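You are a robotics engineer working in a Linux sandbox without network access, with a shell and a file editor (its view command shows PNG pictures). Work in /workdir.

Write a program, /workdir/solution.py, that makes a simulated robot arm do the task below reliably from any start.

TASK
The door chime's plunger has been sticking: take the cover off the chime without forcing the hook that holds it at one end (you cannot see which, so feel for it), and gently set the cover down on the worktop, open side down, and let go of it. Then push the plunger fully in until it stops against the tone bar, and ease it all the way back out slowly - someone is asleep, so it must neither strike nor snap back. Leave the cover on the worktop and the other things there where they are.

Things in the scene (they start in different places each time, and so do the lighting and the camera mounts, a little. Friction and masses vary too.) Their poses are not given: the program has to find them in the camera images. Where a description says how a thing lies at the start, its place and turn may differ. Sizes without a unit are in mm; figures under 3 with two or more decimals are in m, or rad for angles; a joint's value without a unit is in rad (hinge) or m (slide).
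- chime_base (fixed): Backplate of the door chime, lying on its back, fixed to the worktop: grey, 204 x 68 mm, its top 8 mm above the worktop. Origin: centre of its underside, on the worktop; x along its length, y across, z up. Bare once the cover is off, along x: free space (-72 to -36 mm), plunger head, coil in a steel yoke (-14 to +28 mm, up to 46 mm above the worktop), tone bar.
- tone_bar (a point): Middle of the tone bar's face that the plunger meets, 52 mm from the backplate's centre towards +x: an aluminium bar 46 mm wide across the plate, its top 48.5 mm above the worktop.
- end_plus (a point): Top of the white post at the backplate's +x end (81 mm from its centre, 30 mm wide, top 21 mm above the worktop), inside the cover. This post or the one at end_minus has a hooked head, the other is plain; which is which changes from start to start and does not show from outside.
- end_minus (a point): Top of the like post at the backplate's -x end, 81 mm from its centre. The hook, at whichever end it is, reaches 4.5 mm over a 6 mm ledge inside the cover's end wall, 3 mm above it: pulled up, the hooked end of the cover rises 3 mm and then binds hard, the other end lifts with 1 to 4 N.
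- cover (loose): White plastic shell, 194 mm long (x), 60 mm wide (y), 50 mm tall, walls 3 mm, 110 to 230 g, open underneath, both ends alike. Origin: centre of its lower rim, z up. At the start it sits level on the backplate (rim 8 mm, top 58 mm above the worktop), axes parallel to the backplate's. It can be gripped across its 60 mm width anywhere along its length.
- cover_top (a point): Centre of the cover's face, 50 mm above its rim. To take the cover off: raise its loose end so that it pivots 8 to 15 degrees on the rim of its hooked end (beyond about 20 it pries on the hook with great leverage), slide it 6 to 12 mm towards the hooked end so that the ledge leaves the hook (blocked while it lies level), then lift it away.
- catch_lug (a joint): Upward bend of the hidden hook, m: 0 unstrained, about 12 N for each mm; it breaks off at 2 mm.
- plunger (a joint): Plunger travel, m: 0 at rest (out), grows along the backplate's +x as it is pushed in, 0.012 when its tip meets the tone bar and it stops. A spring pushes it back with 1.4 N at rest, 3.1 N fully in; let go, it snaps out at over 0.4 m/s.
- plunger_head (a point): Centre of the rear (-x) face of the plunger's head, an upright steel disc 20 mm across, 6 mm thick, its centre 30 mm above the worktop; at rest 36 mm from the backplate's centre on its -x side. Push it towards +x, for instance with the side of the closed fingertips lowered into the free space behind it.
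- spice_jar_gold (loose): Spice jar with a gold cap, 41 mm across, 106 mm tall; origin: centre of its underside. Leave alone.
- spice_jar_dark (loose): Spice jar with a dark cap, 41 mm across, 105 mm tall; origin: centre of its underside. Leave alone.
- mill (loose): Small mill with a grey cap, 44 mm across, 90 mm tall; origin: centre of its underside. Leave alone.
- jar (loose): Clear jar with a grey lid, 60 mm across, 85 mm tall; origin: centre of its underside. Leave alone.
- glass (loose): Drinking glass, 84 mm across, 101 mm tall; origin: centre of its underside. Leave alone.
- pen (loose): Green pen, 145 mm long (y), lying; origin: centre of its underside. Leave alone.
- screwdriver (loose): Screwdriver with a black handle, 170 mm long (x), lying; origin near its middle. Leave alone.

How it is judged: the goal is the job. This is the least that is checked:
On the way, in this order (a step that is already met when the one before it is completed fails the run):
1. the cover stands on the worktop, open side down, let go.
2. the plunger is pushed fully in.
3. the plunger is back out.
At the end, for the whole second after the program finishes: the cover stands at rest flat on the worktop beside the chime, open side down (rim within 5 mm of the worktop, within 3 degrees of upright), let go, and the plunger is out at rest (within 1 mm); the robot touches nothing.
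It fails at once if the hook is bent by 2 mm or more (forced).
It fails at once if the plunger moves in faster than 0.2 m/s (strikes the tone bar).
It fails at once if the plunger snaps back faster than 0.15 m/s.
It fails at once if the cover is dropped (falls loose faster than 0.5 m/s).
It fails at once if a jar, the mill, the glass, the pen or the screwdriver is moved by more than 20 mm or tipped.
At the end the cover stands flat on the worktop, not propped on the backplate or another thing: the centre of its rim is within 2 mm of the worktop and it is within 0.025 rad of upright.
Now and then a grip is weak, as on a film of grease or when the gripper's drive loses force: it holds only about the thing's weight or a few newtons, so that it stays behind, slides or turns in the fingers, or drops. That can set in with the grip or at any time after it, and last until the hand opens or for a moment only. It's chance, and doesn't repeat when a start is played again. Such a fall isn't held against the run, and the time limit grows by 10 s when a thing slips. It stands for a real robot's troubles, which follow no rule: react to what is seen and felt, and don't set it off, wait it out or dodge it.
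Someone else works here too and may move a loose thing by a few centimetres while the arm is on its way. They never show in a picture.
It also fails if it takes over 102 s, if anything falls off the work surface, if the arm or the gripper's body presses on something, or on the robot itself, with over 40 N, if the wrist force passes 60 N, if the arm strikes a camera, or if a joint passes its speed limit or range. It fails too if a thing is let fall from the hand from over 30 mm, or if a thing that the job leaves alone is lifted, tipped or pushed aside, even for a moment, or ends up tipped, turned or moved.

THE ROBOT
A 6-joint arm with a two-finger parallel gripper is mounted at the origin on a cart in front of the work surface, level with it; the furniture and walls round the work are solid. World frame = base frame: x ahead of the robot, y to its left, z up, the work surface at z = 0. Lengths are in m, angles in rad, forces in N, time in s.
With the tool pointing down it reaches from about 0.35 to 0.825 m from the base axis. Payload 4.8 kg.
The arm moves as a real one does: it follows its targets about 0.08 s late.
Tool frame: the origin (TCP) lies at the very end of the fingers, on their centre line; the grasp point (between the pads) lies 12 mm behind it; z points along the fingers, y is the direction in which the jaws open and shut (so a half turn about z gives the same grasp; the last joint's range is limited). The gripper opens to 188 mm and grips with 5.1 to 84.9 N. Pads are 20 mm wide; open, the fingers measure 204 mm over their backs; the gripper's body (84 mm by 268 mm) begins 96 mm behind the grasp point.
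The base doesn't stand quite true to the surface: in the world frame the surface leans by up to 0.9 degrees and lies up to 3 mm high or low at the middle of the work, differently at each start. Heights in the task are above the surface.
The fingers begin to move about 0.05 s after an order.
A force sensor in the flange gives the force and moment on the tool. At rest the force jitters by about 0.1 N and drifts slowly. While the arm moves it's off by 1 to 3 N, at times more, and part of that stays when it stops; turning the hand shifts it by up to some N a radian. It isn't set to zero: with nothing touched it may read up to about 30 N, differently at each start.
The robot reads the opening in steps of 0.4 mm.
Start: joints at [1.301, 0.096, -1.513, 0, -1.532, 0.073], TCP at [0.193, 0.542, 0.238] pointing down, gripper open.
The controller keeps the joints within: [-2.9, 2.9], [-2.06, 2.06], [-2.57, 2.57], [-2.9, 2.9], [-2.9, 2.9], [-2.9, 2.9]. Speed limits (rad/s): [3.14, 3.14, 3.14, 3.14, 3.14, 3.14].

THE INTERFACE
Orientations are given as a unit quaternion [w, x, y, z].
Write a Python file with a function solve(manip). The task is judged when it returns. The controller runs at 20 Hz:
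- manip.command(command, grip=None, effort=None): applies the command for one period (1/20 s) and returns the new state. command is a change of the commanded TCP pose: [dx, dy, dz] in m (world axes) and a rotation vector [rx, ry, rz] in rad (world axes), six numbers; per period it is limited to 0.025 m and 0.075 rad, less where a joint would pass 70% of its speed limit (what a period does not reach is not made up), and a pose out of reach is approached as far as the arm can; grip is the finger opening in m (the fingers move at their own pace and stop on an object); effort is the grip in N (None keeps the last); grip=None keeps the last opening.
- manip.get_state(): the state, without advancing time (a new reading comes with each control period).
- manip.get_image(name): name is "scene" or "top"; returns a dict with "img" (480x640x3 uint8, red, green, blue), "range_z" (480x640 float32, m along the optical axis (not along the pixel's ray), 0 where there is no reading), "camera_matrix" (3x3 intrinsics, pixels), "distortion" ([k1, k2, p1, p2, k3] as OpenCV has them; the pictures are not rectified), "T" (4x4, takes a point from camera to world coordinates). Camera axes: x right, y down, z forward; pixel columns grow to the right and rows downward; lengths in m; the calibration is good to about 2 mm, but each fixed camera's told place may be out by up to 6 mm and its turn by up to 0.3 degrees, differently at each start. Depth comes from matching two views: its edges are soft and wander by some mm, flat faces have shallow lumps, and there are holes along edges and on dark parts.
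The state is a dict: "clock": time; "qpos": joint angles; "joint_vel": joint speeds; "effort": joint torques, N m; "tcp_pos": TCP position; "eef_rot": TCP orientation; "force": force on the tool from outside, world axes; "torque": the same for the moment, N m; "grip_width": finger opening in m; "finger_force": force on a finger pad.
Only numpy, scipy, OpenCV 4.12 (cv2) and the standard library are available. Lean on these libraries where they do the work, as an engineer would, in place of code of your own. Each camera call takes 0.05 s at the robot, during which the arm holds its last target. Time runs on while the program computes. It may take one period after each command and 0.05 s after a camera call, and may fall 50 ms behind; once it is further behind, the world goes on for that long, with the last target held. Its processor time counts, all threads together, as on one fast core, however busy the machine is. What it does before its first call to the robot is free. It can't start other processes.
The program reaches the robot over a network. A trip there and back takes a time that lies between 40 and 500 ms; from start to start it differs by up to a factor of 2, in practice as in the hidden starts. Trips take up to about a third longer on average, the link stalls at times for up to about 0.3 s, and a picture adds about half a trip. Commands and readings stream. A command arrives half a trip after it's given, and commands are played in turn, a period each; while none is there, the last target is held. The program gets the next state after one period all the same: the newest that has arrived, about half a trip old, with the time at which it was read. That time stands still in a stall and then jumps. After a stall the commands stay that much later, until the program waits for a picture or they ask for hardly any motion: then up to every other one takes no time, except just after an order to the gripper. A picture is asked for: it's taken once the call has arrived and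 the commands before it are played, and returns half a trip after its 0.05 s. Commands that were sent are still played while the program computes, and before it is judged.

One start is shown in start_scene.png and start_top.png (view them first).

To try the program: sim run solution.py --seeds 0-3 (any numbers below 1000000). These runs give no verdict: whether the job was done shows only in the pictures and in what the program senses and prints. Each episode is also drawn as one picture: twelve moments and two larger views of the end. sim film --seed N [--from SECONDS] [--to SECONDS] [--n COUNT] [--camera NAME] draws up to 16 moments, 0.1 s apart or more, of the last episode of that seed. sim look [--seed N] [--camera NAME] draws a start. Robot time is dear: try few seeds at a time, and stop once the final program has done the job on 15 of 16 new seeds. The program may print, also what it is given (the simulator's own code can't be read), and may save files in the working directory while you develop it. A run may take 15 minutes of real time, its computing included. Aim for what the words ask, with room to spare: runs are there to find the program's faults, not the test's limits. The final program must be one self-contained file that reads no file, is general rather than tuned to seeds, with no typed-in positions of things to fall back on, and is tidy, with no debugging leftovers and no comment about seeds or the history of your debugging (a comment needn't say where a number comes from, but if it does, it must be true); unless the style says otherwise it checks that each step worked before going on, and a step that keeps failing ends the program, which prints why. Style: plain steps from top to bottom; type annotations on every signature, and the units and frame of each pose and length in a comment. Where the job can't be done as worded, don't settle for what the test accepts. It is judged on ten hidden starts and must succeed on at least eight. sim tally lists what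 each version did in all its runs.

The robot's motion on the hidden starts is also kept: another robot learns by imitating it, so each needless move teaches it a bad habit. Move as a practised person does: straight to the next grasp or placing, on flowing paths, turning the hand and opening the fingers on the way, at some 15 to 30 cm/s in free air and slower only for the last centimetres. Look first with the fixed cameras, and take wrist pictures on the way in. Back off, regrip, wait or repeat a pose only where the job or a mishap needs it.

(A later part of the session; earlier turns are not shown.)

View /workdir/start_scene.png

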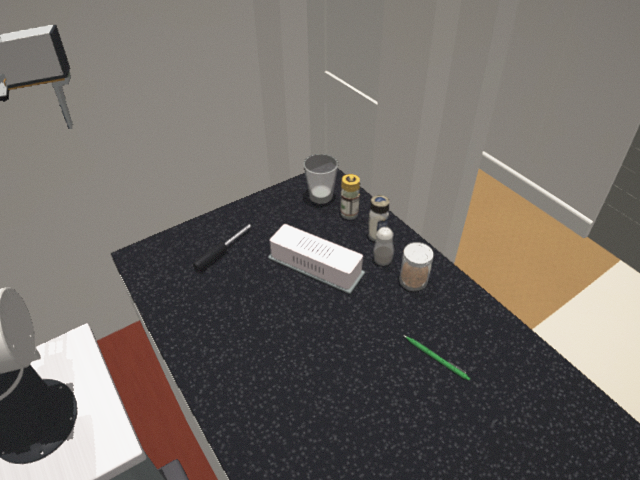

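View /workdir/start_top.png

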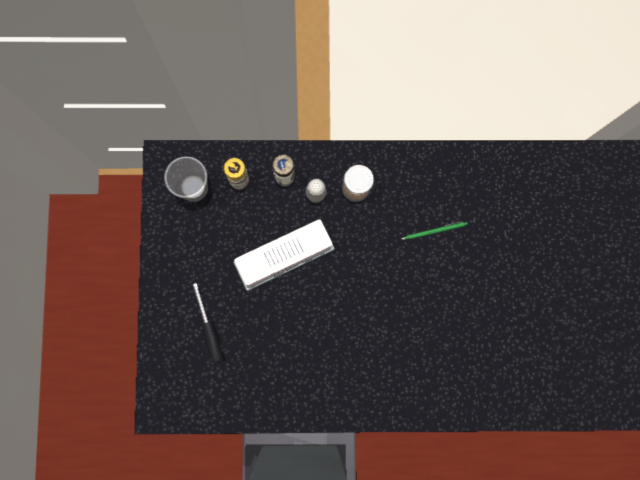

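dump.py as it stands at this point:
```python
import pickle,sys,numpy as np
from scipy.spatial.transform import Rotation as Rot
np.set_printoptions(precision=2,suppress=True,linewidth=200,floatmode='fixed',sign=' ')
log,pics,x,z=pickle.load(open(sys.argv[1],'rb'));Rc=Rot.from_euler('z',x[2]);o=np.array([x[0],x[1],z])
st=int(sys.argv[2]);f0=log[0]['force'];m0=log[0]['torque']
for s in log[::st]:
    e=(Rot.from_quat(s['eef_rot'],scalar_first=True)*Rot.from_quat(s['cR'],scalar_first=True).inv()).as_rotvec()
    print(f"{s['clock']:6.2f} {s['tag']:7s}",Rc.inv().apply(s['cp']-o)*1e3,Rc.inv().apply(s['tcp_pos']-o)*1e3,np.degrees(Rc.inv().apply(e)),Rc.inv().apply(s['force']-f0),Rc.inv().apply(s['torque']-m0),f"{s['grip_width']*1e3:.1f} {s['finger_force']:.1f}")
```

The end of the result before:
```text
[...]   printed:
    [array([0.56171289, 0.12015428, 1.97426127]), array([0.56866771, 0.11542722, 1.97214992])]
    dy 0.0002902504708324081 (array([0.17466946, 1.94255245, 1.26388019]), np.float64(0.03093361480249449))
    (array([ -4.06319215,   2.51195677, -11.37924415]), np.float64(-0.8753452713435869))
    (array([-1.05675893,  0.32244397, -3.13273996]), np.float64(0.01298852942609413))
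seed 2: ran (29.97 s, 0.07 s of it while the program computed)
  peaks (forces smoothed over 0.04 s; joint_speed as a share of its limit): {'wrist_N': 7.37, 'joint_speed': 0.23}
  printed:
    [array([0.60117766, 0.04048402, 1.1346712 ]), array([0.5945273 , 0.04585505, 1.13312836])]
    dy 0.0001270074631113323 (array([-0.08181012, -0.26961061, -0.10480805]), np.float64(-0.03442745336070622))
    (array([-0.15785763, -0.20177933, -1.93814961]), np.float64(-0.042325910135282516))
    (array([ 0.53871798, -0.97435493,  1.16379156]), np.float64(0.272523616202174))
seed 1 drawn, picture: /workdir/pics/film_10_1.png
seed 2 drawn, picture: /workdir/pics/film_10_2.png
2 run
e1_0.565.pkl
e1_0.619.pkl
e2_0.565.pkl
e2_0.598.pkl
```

```bash
cd /workdir; cat > dump.py <<'E'
import pickle,sys,numpy as np
from scipy.spatial.transform import Rotation as Rot
np.set_printoptions(precision=1,suppress=True,linewidth=200,floatmode='fixed',sign=' ')
log,pics,x,z=pickle.load(open(sys.argv[1],'rb'));Rc=Rot.from_euler('z',x[2]);o=np.array([x[0],x[1],z])
st=int(sys.argv[2]);i=[k for k,l in enumerate(log) if l['tag']=='close'][0];f0=log[i]['force'];m0=log[i]['torque']
for s in log[i-12::st]:
    e=(Rc.inv()*Rot.from_quat(s['eef_rot'],scalar_first=True)*Rot.from_euler('x',np.pi)).as_rotvec()
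    F=Rc.inv().apply(s['force']-f0);M=Rc.inv().apply(s['torque']-m0);r=Rot.from_rotvec(e).apply([0,0,-.275]);G=M-np.cross(r,F)
    print(f"{s['clock']:6.2f} {s['tag']:6s}",Rc.inv().apply(s['cp']-o)*1e3,Rc.inv().apply(s['tcp_pos']-o)*1e3,np.degrees(e),F,f"M {M[0]:.2f} {M[1]:.2f} G {G[1]:.2f} {s['grip_width']*1e3:.1f} {s['finger_force']:.0f}")
E
python3 dump.py logs/e2_0.565.pkl 3 | head -125
```

```bash
cd /workdir; python3 dump.py logs/e2_0.598.pkl 4 | head -90
```

View /workdir/pics/film_10_1.png

View /workdir/pics/film_10_2.png

```text
  5.04 down   [  0.0   0.0  30.0] [-1.3  0.2 39.5] [ 0.0  0.0 -0.0] [ 0.4  0.3 -0.0] M -0.01 0.00 G 0.10 90.2 0
  5.17 down   [  0.0   0.0  30.0] [-1.3  0.3 31.7] [ 0.0  0.0 -0.1] [-0.3  0.1 -0.2] M -0.02 -0.00 G -0.07 90.2 0
  5.33 down   [  0.0   0.0  30.0] [-1.0 -0.1 30.5] [-0.0  0.0 -0.0] [ 0.4 -0.3  0.4] M -0.03 -0.01 G 0.09 90.2 0
  5.49 down   [  0.0   0.0  30.0] [-0.7 -0.1 30.5] [-0.0  0.0  0.0] [-0.1 -0.2  0.1] M -0.01 -0.00 G -0.04 90.2 0
  5.64 close  [  0.0   0.0  30.0] [-0.6 -0.2 30.5] [-0.0  0.0  0.0] [ 0.0  0.0  0.0] M 0.00 0.00 G 0.00 90.2 0
  5.78 close  [  0.0   0.0  30.0] [-0.6 -0.2 30.5] [-0.0  0.0  0.0] [ 0.2  0.2  0.3] M -0.01 -0.00 G 0.07 90.2 0
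  5.93 close  [  0.0   0.0  30.0] [-0.6 -0.2 30.5] [-0.0  0.0  0.0] [-0.1  0.1  0.3] M -0.02 0.00 G -0.02 90.2 0
  6.08 close  [  0.0   0.0  30.0] [-0.6 -0.2 30.5] [-0.0  0.0  0.0] [-0.2  0.1  0.5] M -0.01 0.00 G -0.04 69.5 0
  6.22 close  [  0.0   0.0  30.0] [-0.6  0.1 30.4] [ 0.0  0.0  0.1] [ 0.1  1.8  1.6] M 0.31 -0.01 G 0.02 59.6 50
  6.39 close  [  0.0   0.0  30.0] [-0.6  0.1 30.4] [ 0.0  0.0  0.0] [ 0.1  2.0  1.6] M 0.31 -0.01 G 0.02 59.6 50
  6.53 relax  [  0.0   0.0  30.0] [-0.6  0.1 30.4] [ 0.0  0.0  0.0] [-0.1  1.9  1.5] M 0.31 -0.02 G -0.06 59.6 50
  6.68 relax  [  0.0   0.3  30.0] [-0.6  0.1 30.4] [ 0.0  0.0  0.0] [ 0.1  2.1  1.5] M 0.32 -0.01 G 0.02 59.6 50
  6.83 relax  [  0.0   0.3  30.0] [-0.6  0.1 30.4] [ 0.0  0.0  0.0] [ 0.0  2.1  1.6] M 0.33 -0.00 G 0.01 59.6 50
  6.97 relax  [  0.0   0.3  30.0] [-0.6  0.1 30.4] [ 0.0  0.0  0.0] [ 0.1  1.4  3.2] M 0.21 -0.01 G 0.01 59.6 50
  7.11 lift   [  0.0   0.3  30.2] [-0.6  0.1 30.4] [ 0.0  0.0  0.0] [ 0.3  1.1  3.7] M 0.14 -0.03 G 0.04 59.6 50
  7.29 lift   [  0.0   0.3  30.8] [-0.6  0.1 30.4] [ 0.0  0.0  0.0] [ 0.0  0.9  4.2] M 0.10 -0.02 G -0.01 59.6 50
  7.40 lift   [  0.0   0.3  31.4] [-0.6  0.1 30.4] [ 0.0  0.0  0.0] [ 0.1  0.6  4.5] M 0.07 -0.03 G -0.01 59.6 50
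  7.58 lift   [  0.0   0.3  32.0] [-0.6  0.1 30.4] [ 0.0  0.0  0.0] [ 0.1  0.7  4.6] M 0.07 -0.04 G -0.01 59.6 50
  7.74 lift   [  0.0   0.3  32.6] [-0.6  0.1 30.4] [ 0.0  0.0  0.0] [ 0.1  0.7  4.7] M 0.07 -0.04 G -0.00 59.6 50
  7.88 lift   [  0.0   0.3  33.2] [-0.6  0.2 30.4] [ 0.0  0.0  0.0] [-0.1  0.2  4.0] M -0.09 0.01 G -0.01 59.6 50
  8.01 lift   [  0.0   0.3  33.8] [-0.5  0.4 30.4] [ 0.0  0.0 -0.0] [ 0.1  0.0 -0.9] M -0.05 0.01 G 0.03 59.6 50
  8.18 lift   [  0.0   0.3  34.4] [-0.0  2.2 31.3] [ 0.3 -0.1 -0.0] [-0.1 -0.1 -1.2] M 0.01 -0.01 G -0.02 59.6 50
  8.32 lift   [  0.0   0.3  35.0] [-0.1  2.0 32.1] [ 0.2 -0.0 -0.0] [-0.0  0.0 -1.4] M -0.01 -0.00 G -0.01 59.6 50
  8.48 lift   [  0.0   0.3  35.6] [-0.0  2.2 32.8] [ 0.2 -0.0 -0.0] [-0.1 -0.1 -1.7] M -0.02 -0.01 G -0.04 59.6 50
  8.63 lift   [  0.0   0.3  36.2] [-0.1  1.5 33.9] [ 0.1 -0.0 -0.1] [-0.1  0.2 -2.7] M -0.02 -0.05 G -0.08 59.6 50
  8.78 lift   [  0.0   0.3  36.8] [-0.1  1.4 34.5] [ 0.1 -0.0 -0.2] [-0.6  0.1 -5.0] M 0.01 -0.11 G -0.26 59.6 50
  8.94 lift   [  0.0   0.3  37.4] [-0.2  1.3 35.0] [ 0.1 -0.0 -0.2] [-1.1  0.6 -7.0] M -0.01 -0.17 G -0.46 59.6 50
  9.07 lift   [  0.0   0.3  38.0] [-0.2  1.3 35.6] [ 0.1 -0.1 -0.2] [-1.8  0.5 -8.8] M 0.03 -0.21 G -0.72 59.6 50
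  9.24 lift   [  0.0   0.3  38.6] [-0.2  1.3 36.5] [ 0.1 -0.1 -0.1] [-1.6  0.7 -9.2] M 0.21 -0.27 G -0.71 59.6 50
  9.39 lift   [  0.0   0.3  39.2] [-0.2  1.0 37.4] [ 0.1 -0.1 -0.1] [-1.1  1.3 -9.4] M 0.28 -0.30 G -0.60 59.6 50
  9.54 lift   [  0.0   0.3  39.8] [-0.2  0.8 38.2] [ 0.1 -0.1 -0.1] [-0.8  1.2 -9.2] M 0.35 -0.38 G -0.60 59.6 50
  9.68 hold   [  0.0   0.3  40.0] [-0.3  0.7 38.8] [ 0.1 -0.0 -0.1] [ -1.9   1.1 -10.2] M 0.39 -0.31 G -0.83 59.6 50
  9.84 hold   [  0.0   0.3  40.0] [-0.6  0.6 39.5] [ 0.0 -0.0 -0.0] [-3.5  1.9 -9.9] M 0.47 0.16 G -0.80 59.6 50
  9.99 hold   [  0.0   0.3  40.0] [-0.8  0.6 40.2] [ 0.0  0.0 -0.0] [ -3.8   2.5 -10.8] M 0.54 0.23 G -0.81 59.6 50
 10.08 hold   [  0.0   0.3  40.0] [-0.9  0.6 40.2] [ 0.0  0.0 -0.0] [ -4.0   2.2 -10.7] M 0.54 0.25 G -0.86 59.6 50
 10.28 hold   [  0.0   0.3  40.0] [-0.9  0.6 40.3] [ 0.0  0.0 -0.0] [ -4.1   2.3 -11.0] M 0.60 0.24 G -0.89 59.6 50
 10.44 pivot  [-0.3  0.3 40.4] [-0.9  0.6 40.3] [ 0.0  0.0 -0.0] [ -4.1   2.5 -10.8] M 0.65 0.25 G -0.89 59.6 50
 10.59 pivot  [-1.0  0.3 41.4] [-0.9  0.6 40.3] [ 0.0  0.0 -0.0] [ -4.0   2.7 -11.0] M 0.67 0.24 G -0.86 59.6 50
 10.73 pivot  [-2.1  0.3 42.8] [-0.9  0.7 40.6] [ 0.1  0.0  0.1] [ -4.5   3.5 -11.1] M 0.84 0.30 G -0.93 59.6 50
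 10.84 pivot  [-3.3  0.3 44.4] [-1.1  0.7 41.2] [ 0.1 -0.2  0.2] [ -5.4   3.4 -12.1] M 0.93 0.65 G -0.84 59.6 50
 11.01 pivot  [-4.6  0.3 46.0] [-2.1  0.5 44.2] [-0.1 -1.4  0.2] [ -6.0   4.2 -12.9] M 1.13 0.81 G -0.93 59.6 50
 11.15 pivot  [-5.6  0.3 47.4] [-3.2  0.1 47.0] [-0.2 -2.9  0.2] [ -5.5   4.1 -12.5] M 1.18 0.73 G -0.95 59.6 50
 11.33 pivot  [-6.4  0.3 48.4] [-4.5 -1.1 49.9] [-0.3 -5.1  0.3] [ -3.4   2.9 -10.0] M 0.93 0.61 G -0.56 59.6 50
 11.49 pivot  [-6.7  0.3 48.8] [-5.3 -2.3 51.3] [-0.4 -7.0  0.4] [-2.6  2.3 -4.8] M 0.63 0.52 G -0.34 59.6 50
 11.62 pivot  [-6.7  0.3 48.8] [-6.0 -2.6 51.9] [-0.4 -8.4  0.6] [-0.4  2.1  0.4] M 0.52 0.34 G 0.25 59.6 50
 11.78 pivot  [-6.7  0.3 48.8] [-6.4 -2.5 52.3] [-0.3 -9.3  0.5] [ 0.2  1.9  5.2] M 0.64 0.43 G 0.73 59.6 50
 11.93 pivot  [-6.7  0.3 48.8] [-6.4 -2.5 52.3] [-0.3 -9.5  0.5] [-0.2  1.9  5.3] M 0.62 0.47 G 0.65 59.6 50
 13.07 slide  [-7.1  0.3 48.8] [-6.3 -2.5 52.2] [-0.2 -9.3  0.5] [-0.5  1.3  5.0] M 0.43 0.54 G 0.63 59.6 50
 13.17 slide  [-9.0  0.3 48.8] [-6.3 -2.5 52.2] [-0.2 -9.3  0.5] [-0.5  1.2  4.9] M 0.43 0.54 G 0.63 59.6 50
 13.34 slide  [-11.7   0.3  48.8] [-6.3 -2.5 52.2] [-0.2 -9.3  0.5] [-0.5  1.2  5.0] M 0.44 0.54 G 0.63 59.6 50
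 13.51 slide  [-14.3   0.3  48.8] [-6.3 -2.5 52.1] [-0.2 -9.5  0.5] [ 0.4  1.9  6.4] M 0.64 0.37 G 0.76 59.6 50
 13.67 slide  [-16.2   0.3  48.8] [-6.6 -2.6 52.1] [-0.2 -9.7  0.5] [ 1.3  1.7  6.3] M 0.75 0.15 G 0.79 59.6 50
 13.82 slide  [-16.7   0.3  48.8] [-9.4 -2.7 52.1] [-0.3 -9.7  0.7] [ 1.1  1.4  5.3] M 0.70 0.19 G 0.73 59.6 50
 13.98 slide  [-16.7   0.3  48.8] [-11.7  -2.8  52.1] [-0.3 -9.8  0.7] [ 1.6  2.1  6.4] M 0.73 0.19 G 0.93 59.6 50
 14.10 slide  [-16.7   0.3  48.8] [-12.6  -2.8  52.1] [-0.3 -9.8  0.7] [ 1.6  2.2  6.4] M 0.72 0.19 G 0.93 59.6 50
 14.26 slide  [-16.7   0.3  48.8] [-12.7  -2.8  52.1] [-0.3 -9.8  0.7] [ 1.4  2.2  6.3] M 0.72 0.18 G 0.84 59.6 50
 14.38 free   [-16.7   0.3  49.5] [-12.7  -2.8  52.1] [-0.3 -9.8  0.7] [ 1.5  2.2  6.3] M 0.73 0.18 G 0.88 59.6 50
 14.57 free   [-16.7   0.3  51.3] [-12.7  -2.8  52.1] [-0.3 -9.8  0.7] [ 1.6  2.0  6.3] M 0.73 0.17 G 0.89 59.6 50
 14.72 free   [-16.7   0.3  53.5] [-12.7  -2.8  52.1] [-0.3 -9.8  0.7] [ 1.3  1.7  5.9] M 0.59 0.22 G 0.86 59.6 50
 14.88 free   [-16.7   0.3  55.5] [-12.8  -2.8  52.4] [-0.2 -9.8  0.7] [ 0.2  1.0  3.7] M 0.40 0.44 G 0.66 59.6 50
 14.99 free   [-16.7   0.3  56.7] [-13.3  -2.6  52.7] [-0.2 -9.8  0.5] [ 0.2 -0.3  2.8] M 0.05 0.29 G 0.49 59.6 50
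 15.14 free   [-16.7   0.3  56.8] [-15.4  -2.3  52.6] [-0.2 -9.8  0.2] [-1.6  0.5  1.1] M 0.12 0.48 G 0.10 59.6 50
 15.32 free   [-16.7   0.3  56.8] [-16.1  -0.2  53.6] [ 0.0 -9.9 -0.0] [-0.6 -0.1 -3.5] M 0.03 0.30 G -0.02 59.6 50
 15.47 free   [-16.7   0.3  56.8] [-16.9   0.1  55.8] [ 0.0 -9.8 -0.0] [-1.5 -0.2 -2.2] M -0.01 0.29 G -0.22 59.6 50
 15.62 free   [-16.7   0.3  56.8] [-17.1   0.2  56.6] [-0.0 -9.8 -0.0] [-1.2  0.1 -3.0] M 0.01 0.30 G -0.17 59.6 50
 15.75 up     [-16.5   0.3  57.6] [-17.2   0.2  57.0] [-0.0 -9.7 -0.0] [-0.8  0.2 -3.0] M 0.01 0.30 G -0.07 59.6 50
 15.92 up     [-16.0   0.3  61.6] [-17.3   0.2  57.1] [-0.0 -9.7 -0.0] [-0.8  0.1 -2.9] M 0.01 0.31 G -0.05 59.6 50
 16.07 up     [-15.0   0.3  68.0] [-17.7   0.3  57.4] [-0.0 -9.7 -0.1] [-1.0  0.6 -3.6] M 0.00 0.27 G -0.18 59.6 50
 16.22 up     [-13.9   0.3  75.7] [-20.4   0.0  60.7] [-0.1 -9.1 -0.3] [-0.8  0.9 -3.0] M 0.03 0.27 G -0.08 59.6 50
 16.35 up     [-12.7   0.3  83.7] [-23.0  -0.3  66.4] [-0.2 -7.8 -0.5] [-3.6  0.9 -2.2] M 0.04 0.50 G -0.55 59.6 50
 16.52 up     [-11.7   0.3  91.1] [-16.7   0.1  72.9] [-0.0 -5.9 -0.2] [-1.0  1.0 -2.3] M 0.03 0.24 G -0.09 59.6 50
 16.63 up     [-10.8   0.3  96.8] [-13.7   0.1  77.6] [ 0.0 -4.5  0.0] [-0.2 -0.0 -2.7] M 0.02 0.12 G 0.01 59.6 50
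 16.82 up     [-10.4   0.3  99.8] [-12.2  -0.7  87.4] [-0.1 -1.8  0.1] [ 0.2 -0.0 -2.8] M 0.01 0.06 G 0.09 59.6 50
 16.98 over   [-10.4   3.5 100.0] [-10.9  -0.4  94.2] [-0.1 -0.0  0.1] [-0.4  0.5 -1.3] M -0.02 0.01 G -0.11 59.6 50
 17.12 over   [-10.4  18.3 100.0] [-8.3  1.5 98.6] [ 0.3  1.1  0.3] [ 0.5 -0.4 -1.8] M -0.02 -0.07 G 0.09 59.6 50
 17.21 over   [-10.4  40.8 100.0] [ -9.0   1.7 100.1] [ 0.3  1.6  0.2] [ 0.5  0.0 -1.9] M 0.01 -0.00 G 0.16 59.6 50
 17.43 over   [-10.4  66.4 100.0] [ -9.1   6.4 100.4] [-0.2  1.8  0.1] [-0.3 -0.8 -2.3] M -0.13 -0.05 G -0.11 59.6 50
 17.52 over   [-10.4  90.5 100.0] [ -9.0  17.2 100.4] [-0.1  1.7  0.2] [-0.4 -1.4 -2.0] M -0.05 -0.02 G -0.12 59.6 50
 17.69 over   [-10.4 108.3 100.0] [ -9.2  43.6 100.7] [-0.1  1.7  0.1] [ 0.9 -1.2 -1.7] M -0.03 -0.04 G 0.22 59.6 50
 17.88 over   [-10.4 115.3 100.0] [ -9.1  76.3 101.0] [ 0.1  1.7  0.1] [-0.5 -1.3 -0.9] M -0.03 -0.04 G -0.16 59.6 50
 19.05 lower  [-10.4 115.3  96.0] [-11.0 115.4 100.8] [-0.0  1.7 -0.0] [-0.4 -0.1 -1.6] M -0.01 -0.05 G -0.14 59.6 50
 19.21 lower  [-10.4 115.3  85.7] [-11.0 115.3 100.8] [-0.0  1.7 -0.0] [-0.6 -0.0 -1.5] M -0.03 -0.05 G -0.19 60.0 20
 19.35 lower  [-10.4 115.3  71.9] [-11.4 114.6 100.1] [-0.2  1.8  0.0] [-0.3 -0.3 -1.3] M -0.02 -0.05 G -0.12 60.0 20
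 19.50 lower  [-10.4 115.3  57.2] [-11.8 114.7  92.7] [-0.1  1.6  0.0] [ 0.2 -0.1 -0.4] M -0.02 -0.06 G -0.01 60.0 20
 19.67 lower  [-10.4 115.3  44.3] [-11.3 115.2  79.9] [-0.0  1.2  0.0] [ 0.3  1.3 -0.1] M -0.00 -0.05 G 0.04 60.0 20
 19.82 lower  [-10.4 115.3  35.8] [-11.1 115.4  65.2] [ 0.0  0.8  0.0] [-1.1 -0.5 -1.5] M 0.01 -0.03 G -0.34 60.0 20
 19.97 touch  [-10.4 115.3  33.5] [-11.0 115.4  50.9] [ 0.0  0.4  0.0] [ 0.0 -0.3 -1.5] M -0.02 -0.01 G -0.00 60.0 20
 20.11 touch  [-10.4 115.3  32.0] [-11.0 115.2  41.4] [ 0.0  0.2  0.0] [ 0.2 -0.3 -2.0] M -0.06 0.01 G 0.06 60.0 20
 20.26 touch  [-10.4 115.3  30.5] [-10.9 115.5  35.0] [ 0.0  0.0 -0.0] [-0.2 -0.1 -2.4] M 0.00 0.01 G -0.04 60.0 20
 20.40 touch  [-10.4 115.3  29.0] [-11.0 115.1  33.7] [-0.0  0.0  0.0] [-0.2  0.1 -2.0] M -0.01 0.01 G -0.05 60.0 20
 20.57 touch  [-10.4 115.3  27.5] [-10.9 115.2  31.9] [-0.0  0.0  0.0] [-0.7  0.0 -1.6] M -0.00 0.00 G -0.20 60.0 20
 20.70 touch  [-10.4 115.3  26.0] [-10.9 115.2  30.6] [-0.0  0.0  0.0] [-0.7 -0.1 -0.7] M -0.01 0.00 G -0.20 60.0 20
 20.87 touch  [-10.4 115.3  24.5] [-11.1 114.7  29.4] [-0.1  0.0 -0.3] [-0.4  0.3  1.0] M 0.03 0.11 G -0.00 60.0 20
 21.02 touch  [-10.4 115.3  23.0] [-11.0 115.0  27.7] [-0.0  0.0 -0.2] [ 0.1 -0.2  1.4] M 0.07 0.11 G 0.12 60.0 20
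 21.18 touch  [-10.4 115.3  21.5] [-11.0 115.2  26.0] [-0.0  0.0 -0.1] [-0.1 -0.3  0.8] M 0.08 0.11 G 0.10 60.0 20
 21.29 touch  [-10.4 115.3  20.0] [-11.0 115.2  24.7] [-0.0  0.0 -0.1] [ 0.5 -0.5  1.3] M 0.08 0.09 G 0.23 60.0 20
 21.44 touch  [-10.4 115.3  19.0] [-11.0 115.1  24.2] [ 0.0  0.0 -0.0] [ 1.4  1.6  9.9] M 0.73 -0.13 G 0.25 60.0 20
 21.60 touch  [-10.4 115.3  19.0] [-11.0 115.1  24.1] [ 0.0  0.0 -0.0] [  2.6   3.4  18.8] M 1.46 -0.46 G 0.25 60.0 20
 21.76 touch  [-10.4 115.3  19.0] [-11.1 114.8  23.7] [ 0.0  0.0  0.0] [  3.2   4.3  23.2] M 1.88 -0.69 G 0.19 60.0 20
 21.92 touch  [-10.4 115.3  19.0] [-11.1 114.7  23.6] [ 0.0  0.0 -0.0] [  3.2   5.0  24.8] M 1.91 -0.70 G 0.17 60.0 20
 22.99 open   [-10.4 115.3  20.7] [-10.7 115.5  19.0] [ 0.0 -0.0 -0.0] [-0.0 -0.3  0.2] M -0.01 -0.00 G -0.01 90.2 0
 23.15 open   [-10.4 115.3  28.4] [-10.8 115.5  19.0] [ 0.0 -0.0 -0.0] [ 0.1 -0.0  0.4] M -0.01 -0.00 G 0.03 90.2 0
 23.29 open   [-10.4 115.3  40.1] [-10.8 115.5  19.0] [ 0.0 -0.0 -0.0] [-0.1 -0.4  0.4] M -0.02 0.01 G -0.01 90.2 0
 23.44 open   [-10.4 115.3  53.5] [-10.2 118.6  19.5] [ 0.5 -0.1 -0.0] [-0.2 -0.3 -1.6] M -0.01 0.01 G -0.03 90.2 0
 23.58 open   [-10.4 115.3  66.0] [-10.2 118.3  29.2] [ 0.4 -0.1 -0.0] [ 0.2  0.8 -0.2] M -0.03 0.02 G 0.08 90.2 0
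 23.72 open   [-10.4 115.3  75.4] [-10.5 116.6  42.3] [ 0.2 -0.0 -0.0] [-0.6  0.9 -0.7] M -0.02 0.01 G -0.16 90.2 0
 23.89 open   [-10.4 115.3  79.0] [-10.7 115.5  59.1] [ 0.0 -0.0 -0.0] [-0.1  0.0  0.1] M 0.03 0.01 G -0.03 90.2 0
 25.03 open   [ -6.5 114.8  80.9] [-10.8 115.4  79.4] [ 0.0 -0.0 -0.0] [-0.1 -0.3 -0.3] M -0.01 0.01 G -0.03 90.2 0
 25.20 open   [   4.4  113.2   86.4] [-10.8 115.3  79.4] [ 0.0 -0.0 -0.0] [-0.1 -0.3 -0.2] M -0.01 0.01 G -0.03 90.2 0
 25.36 open   [  21.0  110.8   94.7] [-10.8 115.3  79.4] [ 0.0 -0.0 -0.0] [ 0.0 -0.4 -0.5] M -0.01 0.01 G 0.02 90.2 0
 25.52 open   [  42.1  107.8  105.2] [ -8.8 115.6  83.1] [ 0.0  0.1 -0.6] [-3.7  0.8 -1.1] M 0.06 0.28 G -0.75 90.2 0
 25.65 open   [  66.4  104.3  117.4] [   3.4  113.4   88.5] [ 0.0  0.1 -0.4] [-0.3  0.3 -0.8] M -0.01 0.01 G -0.06 90.2 0
 25.83 open   [  92.9  100.6  130.6] [  27.6  109.7   99.7] [-0.0  0.1 -0.1] [-0.8 -0.9  0.7] M -0.01 0.02 G -0.19 90.2 0
 25.97 open   [ 120.1   96.7  144.3] [  48.2  106.6  109.7] [-0.0  0.1 -0.0] [-0.7 -0.3  0.2] M -0.01 0.03 G -0.15 90.2 0
 26.12 open   [ 146.9   92.8  157.7] [  75.0  102.8  123.0] [-0.0  0.1 -0.0] [-0.2 -0.1 -1.0] M -0.01 0.02 G -0.03 90.2 0
 26.25 open   [ 172.1   89.2  170.3] [  97.4   99.6  134.2] [-0.0  0.1  0.0] [-2.0 -1.1 -0.8] M -0.01 0.01 G -0.52 90.2 0
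 26.43 open   [ 194.4   86.1  181.4] [ 129.1   94.8  151.3] [-0.2  0.1  0.0] [-0.5  0.1 -0.7] M -0.01 0.01 G -0.14 90.2 0
 26.57 open   [ 212.7   83.4  190.6] [ 155.8   90.7  166.1] [-0.4  0.0  0.0] [-0.2  0.4 -1.4] M 0.00 0.00 G -0.04 90.2 0
 26.69 open   [ 225.6   81.6  197.0] [ 175.7   88.2  175.8] [-0.4 -0.0  0.1] [-0.3  1.3  0.5] M -0.00 -0.01 G -0.08 90.2 0
 26.80 open   [ 231.9   80.7  200.2] [ 193.5   86.2  183.6] [-0.4 -0.0  0.3] [-0.7  0.9  0.8] M -0.02 0.00 G -0.18 90.2 0
```

```text
  4.94 down   [  0.0   0.0  30.0] [  0.9   0.2  40.2] [-0.0  0.1  0.2] [ 0.0 -0.7 -0.6] M -0.01 -0.00 G 0.01 90.2 0
  5.17 down   [  0.0   0.0  30.0] [ 0.0 -0.8 32.9] [-0.1  0.0  0.1] [ 0.0 -0.4 -0.7] M -0.02 -0.01 G -0.01 90.2 0
  5.37 down   [  0.0   0.0  30.0] [-0.3 -0.7 30.5] [-0.0 -0.0  0.0] [ 0.3 -0.0  0.1] M -0.01 -0.01 G 0.07 90.2 0
  5.55 close  [  0.0   0.0  30.0] [-0.3 -0.7 30.5] [-0.0 -0.0  0.0] [ 0.0  0.0  0.0] M 0.00 0.00 G 0.00 90.2 0
  5.72 close  [  0.0   0.0  30.0] [-0.3 -0.7 30.5] [-0.0 -0.0  0.0] [ 0.3 -0.1  0.4] M -0.01 -0.01 G 0.06 90.2 0
  5.97 close  [  0.0   0.0  30.0] [-0.3 -0.7 30.5] [-0.0 -0.0  0.0] [ 0.1 -0.1  0.4] M -0.01 -0.01 G 0.01 78.7 0
  6.17 close  [  0.0   0.0  30.0] [-0.1 -0.6 30.5] [-0.0 -0.0 -0.0] [ 0.5 -0.1  0.1] M 0.03 -0.03 G 0.10 59.6 50
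  6.36 close  [  0.0   0.0  30.0] [-0.1 -0.6 30.5] [-0.0 -0.0 -0.0] [ 0.1 -0.2  0.1] M 0.06 -0.01 G 0.03 60.0 13
  6.55 relax  [  0.0   0.1  30.0] [-0.1 -0.6 30.5] [-0.0 -0.0 -0.0] [ 0.3 -0.3  0.1] M 0.05 -0.01 G 0.08 60.0 13
  6.76 relax  [  0.0   0.1  30.0] [-0.1 -0.6 30.5] [-0.0 -0.0 -0.0] [ 0.2 -0.3  0.0] M 0.05 -0.01 G 0.06 60.0 13
  6.94 relax  [  0.0   0.1  30.0] [-0.1 -0.6 30.5] [-0.0 -0.0 -0.0] [ 0.6 -0.4  0.9] M 0.04 -0.04 G 0.11 60.0 13
  7.15 lift   [  0.0   0.1  30.6] [-0.2 -0.6 30.4] [-0.0 -0.0 -0.0] [ 0.6 -0.5  1.7] M 0.00 -0.05 G 0.11 60.0 13
  7.36 lift   [  0.0   0.1  31.4] [-0.2 -0.5 30.4] [-0.0 -0.0 -0.0] [ 0.6 -0.5  1.6] M -0.05 -0.05 G 0.10 60.0 13
  7.57 lift   [  0.0   0.1  32.2] [-0.6  0.0 30.4] [ 0.1  0.0 -0.0] [ 0.6 -0.5  0.9] M -0.09 -0.08 G 0.07 60.0 13
  7.77 lift   [  0.0   0.1  33.0] [-0.9  0.5 30.3] [ 0.1  0.1 -0.0] [ 0.5 -0.7 -0.1] M -0.14 -0.10 G 0.05 60.0 13
  7.97 lift   [  0.0   0.1  33.8] [-1.1  0.7 30.3] [ 0.2  0.1 -0.0] [ 0.6 -2.1 -0.7] M -0.42 -0.12 G 0.04 60.0 13
  8.16 lift   [  0.0   0.1  34.6] [-1.4  0.8 31.3] [ 0.2  0.1 -0.0] [ 0.3 -2.6 -1.1] M -0.57 -0.03 G 0.06 60.0 13
  8.34 lift   [  0.0   0.1  35.4] [-1.5  0.7 32.7] [ 0.1  0.1 -0.0] [ 0.2 -1.9 -1.5] M -0.42 0.02 G 0.07 60.0 13
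  8.57 lift   [  0.0   0.1  36.2] [-1.2  0.5 34.4] [ 0.1  0.1 -0.0] [ 0.0 -1.1 -2.0] M -0.08 0.01 G 0.02 60.0 13
  8.76 lift   [  0.0   0.1  37.0] [-0.8  0.2 35.5] [ 0.1  0.0 -0.1] [ 0.1 -0.6 -2.2] M 0.04 0.01 G 0.05 60.0 13
  8.95 lift   [  0.0   0.1  37.8] [-0.5 -0.1 36.5] [ 0.0  0.0 -0.0] [ 0.3 -0.6 -2.2] M 0.06 -0.00 G 0.08 60.0 13
  9.12 lift   [  0.0   0.1  38.6] [-0.4 -0.2 37.2] [ 0.0 -0.0 -0.0] [ 0.4 -0.5 -1.5] M 0.04 0.00 G 0.12 60.0 13
  9.37 lift   [  0.0   0.1  39.4] [-0.3 -0.3 38.2] [ 0.0 -0.0 -0.0] [ 0.3 -0.3 -2.0] M 0.04 -0.00 G 0.09 60.0 13
  9.51 hold   [  0.0   0.1  40.0] [-0.3 -0.3 38.8] [ 0.0 -0.0 -0.0] [-0.2 -0.4 -1.8] M 0.04 -0.00 G -0.07 60.0 13
  9.77 hold   [  0.0   0.1  40.0] [-0.3 -0.3 39.9] [ 0.0 -0.0 -0.0] [ 0.2 -0.4 -1.7] M 0.04 -0.01 G 0.05 60.0 13
  9.97 hold   [  0.0   0.1  40.0] [-0.3 -0.3 40.5] [ 0.0 -0.0 -0.0] [ 0.0 -0.2 -1.9] M 0.04 -0.01 G 0.00 60.0 13
 10.14 hold   [  0.0   0.1  40.0] [-0.3 -0.3 40.5] [ 0.0 -0.0 -0.0] [ 0.2 -0.2 -2.0] M 0.03 -0.01 G 0.03 60.0 13
 10.36 pivot  [-0.3  0.1 40.4] [-0.3 -0.3 40.5] [ 0.0 -0.0 -0.0] [ 0.0 -0.4 -1.9] M 0.04 -0.01 G 0.00 60.0 13
 10.53 pivot  [-1.4  0.1 41.8] [-0.3 -0.3 40.5] [ 0.0 -0.0 -0.0] [ 0.0 -0.2 -2.0] M 0.03 -0.01 G -0.00 60.0 13
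 10.77 pivot  [-2.9  0.1 43.8] [ 0.9 -0.9 43.8] [-0.1 -0.7  0.3] [ 0.8 -0.7 -1.5] M 0.03 -0.03 G 0.18 60.0 13
 10.97 pivot  [-4.6  0.1 46.0] [-0.7 -0.8 44.2] [-0.1 -2.5  0.1] [ 0.9 -0.5 -1.3] M 0.03 0.00 G 0.23 60.0 13
 11.10 pivot  [-5.9  0.1 47.8] [-2.2 -0.7 44.9] [-0.1 -4.1  0.1] [ 1.2  0.0 -1.1] M -0.00 -0.11 G 0.20 60.0 13
 11.32 pivot  [-6.6  0.1 48.7] [-4.8 -0.6 46.7] [-0.0 -6.6  0.0] [ 0.4 -0.3 -1.5] M -0.05 -0.00 G 0.07 60.0 13
 11.57 pivot  [-6.7  0.1 48.8] [-6.7 -0.2 48.5] [ 0.0 -8.8 -0.0] [ 0.7 -0.7 -2.0] M -0.08 0.09 G 0.19 60.0 13
 11.73 pivot  [-6.7  0.1 48.8] [-7.4  0.4 49.2] [ 0.1 -9.6 -0.0] [ 0.9 -1.0 -1.6] M -0.08 0.09 G 0.27 60.0 13
 12.91 slide  [-6.8  0.1 48.8] [-7.1 -0.3 49.3] [-0.0 -9.7  0.0] [ 0.1 -0.5 -0.4] M 0.12 0.26 G 0.25 60.0 13
 13.09 slide  [-9.0  0.1 48.8] [-7.1 -0.4 49.3] [-0.0 -9.7  0.0] [ 0.0 -0.4 -0.4] M 0.12 0.25 G 0.24 60.0 13
 13.31 slide  [-12.6   0.1  48.8] [-7.1 -0.4 49.3] [-0.0 -9.7  0.0] [ 0.2 -0.7  0.2] M 0.05 0.19 G 0.24 60.0 13
 13.51 slide  [-15.7   0.1  48.8] [-9.0 -0.4 49.3] [-0.0 -9.8 -0.0] [ 1.4 -0.4 -0.3] M -0.02 -0.07 G 0.29 60.0 13
 13.64 slide  [-16.7   0.1  48.8] [-11.1  -0.4  49.2] [-0.0 -9.8 -0.0] [ 2.0 -0.7 -0.4] M 0.08 -0.11 G 0.43 60.0 13
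 13.90 slide  [-16.7   0.1  48.8] [-15.7  -0.7  49.2] [-0.1 -9.8  0.0] [ 2.0 -0.3 -0.4] M 0.15 -0.10 G 0.43 60.0 13
 14.09 slide  [-16.7   0.1  48.8] [-16.9  -0.8  49.2] [-0.1 -9.8  0.0] [ 1.7 -0.7 -1.2] M 0.00 -0.05 G 0.34 60.0 13
 14.31 free   [-16.7   0.1  49.5] [-17.0  -0.6  49.2] [-0.0 -9.7  0.0] [ 2.1 -1.0 -1.3] M -0.06 -0.07 G 0.43 60.0 13
 14.44 free   [-16.7   0.1  52.0] [-17.0  -0.6  49.3] [-0.0 -9.7  0.0] [ 2.1 -0.9 -1.1] M -0.06 -0.07 G 0.44 60.0 13
 14.65 free   [-16.7   0.1  54.9] [-17.0  -0.6  49.3] [-0.0 -9.7  0.0] [ 2.0 -1.1 -1.6] M -0.07 -0.01 G 0.44 60.0 13
 14.91 free   [-16.7   0.1  56.7] [-17.9   1.2  51.1] [ 0.2 -9.7  0.0] [ 0.6 -0.8 -2.0] M -0.17 0.18 G 0.24 60.0 13
 15.11 free   [-16.7   0.1  56.8] [-18.0   1.8  53.7] [ 0.2 -9.6 -0.0] [ 0.3  0.8 -1.8] M -0.00 0.25 G 0.24 59.6 13
 15.26 free   [-16.7   0.1  56.8] [-17.0   0.4  57.7] [ 0.1 -9.8 -0.2] [-0.0  9.7  3.5] M 0.89 0.15 G 0.30 51.2 0
 15.47 free   [-16.7   0.1  56.8] [-17.1  -0.1  58.4] [ 0.1 -9.8 -0.3] [-0.9 -0.0  2.9] M -0.01 0.21 G 0.10 0.8 1
 15.71 up     [-16.4   0.1  58.6] [-17.0  -0.0  58.4] [ 0.0 -9.8 -0.1] [ 0.3 -0.4  1.7] M -0.01 0.17 G 0.34 0.4 1
 15.91 up     [-15.4   0.1  65.7] [-17.0  -0.0  58.4] [ 0.0 -9.8 -0.1] [ 0.5 -0.1  1.7] M -0.00 0.17 G 0.39 0.4 1
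 16.07 up     [-13.9   0.1  75.7] [-19.5   0.0  59.1] [ 0.1 -9.2 -0.2] [ 0.0  0.3 -1.0] M 0.03 0.24 G 0.20 0.4 0
 16.31 up     [-12.4   0.1  86.3] [-17.8  -1.4  68.1] [-0.1 -7.0 -0.2] [ 1.3 -1.1  0.8] M -0.06 0.10 G 0.46 0.4 0
 16.48 up     [-11.1   0.1  95.2] [-14.9  -0.4  75.7] [ 0.0 -4.9 -0.1] [-0.6 -1.0 -0.2] M 0.00 0.10 G -0.06 0.4 0
 16.71 up     [-10.4   0.1  99.8] [-11.4   0.3  87.6] [ 0.0 -1.7  0.1] [-0.5 -0.0 -0.8] M -0.00 0.04 G -0.09 0.4 0
 16.79 over   [-10.4   7.1 100.0] [-9.8  0.8 91.5] [ 0.0 -0.7  0.2] [-0.5 -0.4 -0.6] M 0.00 0.01 G -0.12 0.4 0
 17.10 over   [-10.4  32.5 100.0] [ -8.9  -1.7 100.1] [-0.3  1.4  0.1] [ 1.6  0.0 -0.4] M 0.02 -0.05 G 0.38 0.4 0
 17.28 over   [-10.4  66.2 100.0] [ -9.3  -0.6 100.2] [-0.2  1.6 -0.0] [ 1.9 -3.0  0.1] M -0.24 -0.16 G 0.36 0.4 0
 17.51 over   [-10.4  97.2 100.0] [-14.4  23.1 100.0] [ 0.1  1.9 -0.4] [-1.1 -2.0 -1.1] M -0.10 0.10 G -0.19 0.4 0
 17.69 over   [-10.4 114.3 100.0] [-13.0  53.5 100.5] [ 0.0  1.8 -0.3] [-0.0 -0.7  0.1] M -0.00 -0.05 G -0.05 0.4 0
 18.92 lower  [-10.4 115.1  96.0] [-10.2 114.7 100.2] [-0.0  1.7  0.0] [ 0.7 -0.2  0.0] M -0.01 -0.04 G 0.15 0.4 0
 19.15 lower  [-10.4 115.1  81.4] [-10.2 114.6 100.6] [-0.1  1.7  0.0] [ 0.6 -0.2 -0.1] M -0.00 -0.04 G 0.12 0.4 0
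 19.36 lower  [-10.4 115.1  62.1] [-10.1 114.7 100.0] [-0.1  1.6  0.0] [ 0.5 -0.3  0.1] M -0.02 -0.03 G 0.11 0.4 0
 19.52 lower  [-10.4 115.1  44.3] [ -9.5 114.3  94.3] [-0.2  1.3  0.0] [ 0.1 -0.3  0.7] M 0.01 -0.04 G -0.03 0.4 0
 19.73 lower  [-10.4 115.1  34.5] [-10.2 114.5  76.1] [-0.1  1.0  0.0] [-0.6 -0.7  0.6] M -0.00 -0.02 G -0.18 0.4 0
 19.97 touch  [-10.4 115.1  32.5] [-10.7 114.7  51.9] [-0.0  0.4 -0.0] [ 0.6 -0.2 -1.5] M 0.00 -0.00 G 0.16 0.4 0
 20.13 touch  [-10.4 115.1  30.5] [-10.8 114.8  39.5] [ 0.0  0.2 -0.0] [ 0.3 -0.5 -0.5] M -0.01 -0.01 G 0.08 0.4 0
 20.34 touch  [-10.4 115.1  28.5] [-10.6 114.6  34.1] [-0.0  0.0 -0.0] [ 0.0 -0.7 -0.2] M -0.01 -0.01 G -0.00 0.4 0
 20.57 touch  [-10.4 115.1  26.5] [-10.6 114.6  31.9] [-0.0 -0.0 -0.0] [ 0.2 -0.5 -0.7] M 0.00 0.00 G 0.06 0.4 0
 20.77 touch  [-10.4 115.1  24.5] [-10.7 114.6  29.8] [-0.0  0.0 -0.0] [ 0.6 -0.5 -0.0] M -0.00 -0.01 G 0.15 0.4 0
 20.97 touch  [-10.4 115.1  22.5] [-10.7 114.7  27.8] [-0.0  0.0 -0.0] [ 0.3 -0.7  0.1] M -0.00 -0.01 G 0.06 0.4 0
 21.16 touch  [-10.4 115.1  20.5] [-10.7 114.7  25.9] [-0.0  0.0 -0.0] [ 0.5 -0.1 -0.4] M 0.00 -0.00 G 0.15 0.4 0
 21.36 touch  [-10.4 115.1  18.5] [-10.7 114.7  23.9] [-0.0  0.0 -0.0] [ 0.5 -0.0  0.2] M 0.00 -0.00 G 0.13 0.4 0
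 21.57 touch  [-10.4 115.1  16.5] [-10.7 114.7  21.8] [-0.0  0.0 -0.0] [ 0.2 -0.4 -0.1] M -0.01 -0.01 G 0.04 0.4 0
 21.76 touch  [-10.4 115.1  14.5] [-10.7 114.7  19.9] [-0.0  0.0 -0.0] [ 0.3 -0.5  0.2] M 0.00 -0.00 G 0.07 0.4 0
 21.93 touch  [-10.4 115.1  14.0] [-10.7 114.7  18.1] [-0.0  0.0 -0.0] [-0.2 -1.0  0.1] M -0.00 -0.00 G -0.07 0.4 0
 22.12 touch  [-10.4 115.1  14.0] [-10.7 114.7  16.2] [-0.0  0.0 -0.0] [ 0.3 -0.8  0.4] M -0.00 -0.01 G 0.07 0.4 0
 22.35 open   [-10.4 115.1  14.0] [-10.8 114.8  14.4] [ 0.0  0.0 -0.0] [ 0.4 -0.4  0.0] M -0.00 0.00 G 0.11 0.4 0
 23.52 open   [-10.4 115.1  20.2] [-10.7 114.7  14.4] [ 0.0  0.0 -0.0] [ 0.1 -0.5  0.3] M -0.01 -0.00 G 0.02 90.2 0
 23.75 open   [-10.4 115.1  35.1] [-10.7 114.7  14.4] [ 0.0  0.0 -0.0] [ 0.1 -0.7  0.5] M -0.01 -0.00 G 0.03 90.2 0
 23.96 open   [-10.4 115.1  52.9] [-13.4 118.0  19.5] [ 0.5  0.4 -0.0] [-0.4 -0.0 -0.9] M 0.02 0.02 G -0.08 90.2 0
 24.13 open   [-10.4 115.1  67.8] [-11.2 115.4  32.9] [ 0.1  0.1 -0.0] [ 0.8 -1.1 -0.3] M 0.02 -0.02 G 0.20 90.2 0
 24.34 open   [-10.4 115.1  74.0] [-10.7 114.7  52.8] [-0.0  0.0 -0.0] [-0.6  0.2 -0.1] M -0.00 -0.02 G -0.19 90.2 0
 25.54 open   [ -5.9 120.0  77.5] [-10.7 114.7  74.4] [ 0.0  0.0 -0.0] [-0.1 -0.3 -0.3] M -0.00 -0.01 G -0.04 90.2 0
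 25.74 open   [   6.2  133.1   87.0] [-10.7 114.7  74.4] [ 0.0  0.0 -0.0] [ 0.0 -0.5 -0.3] M 0.00 -0.02 G -0.01 90.2 0
 25.93 open   [  24.1  152.5  100.9] [ -9.0 117.7  77.4] [ 0.0  0.0 -0.3] [-0.2 -0.9 -1.1] M -0.00 0.03 G -0.04 90.2 0
 26.12 open   [  45.7  176.0  117.9] [   2.7  129.7   86.5] [-0.0  0.0 -0.3] [-0.9 -0.1 -0.1] M -0.03 0.01 G -0.23 90.2 0
 26.34 open   [  69.3  201.5  136.3] [  23.4  151.6  101.4] [-0.0 -0.0 -0.1] [ 0.3 -0.6 -0.7] M -0.01 0.00 G 0.08 90.2 0
 26.48 open   [  92.9  227.1  154.7] [  37.8  167.1  112.5] [-0.0 -0.0 -0.0] [ 0.2 -1.6 -0.6] M -0.01 -0.00 G 0.05 90.2 0
 26.72 open   [ 114.6  250.6  171.7] [  60.2  190.6  128.2] [ 0.0 -0.2  0.8] [-0.6 -2.8 -0.6] M -0.25 0.09 G -0.08 90.2 0
```

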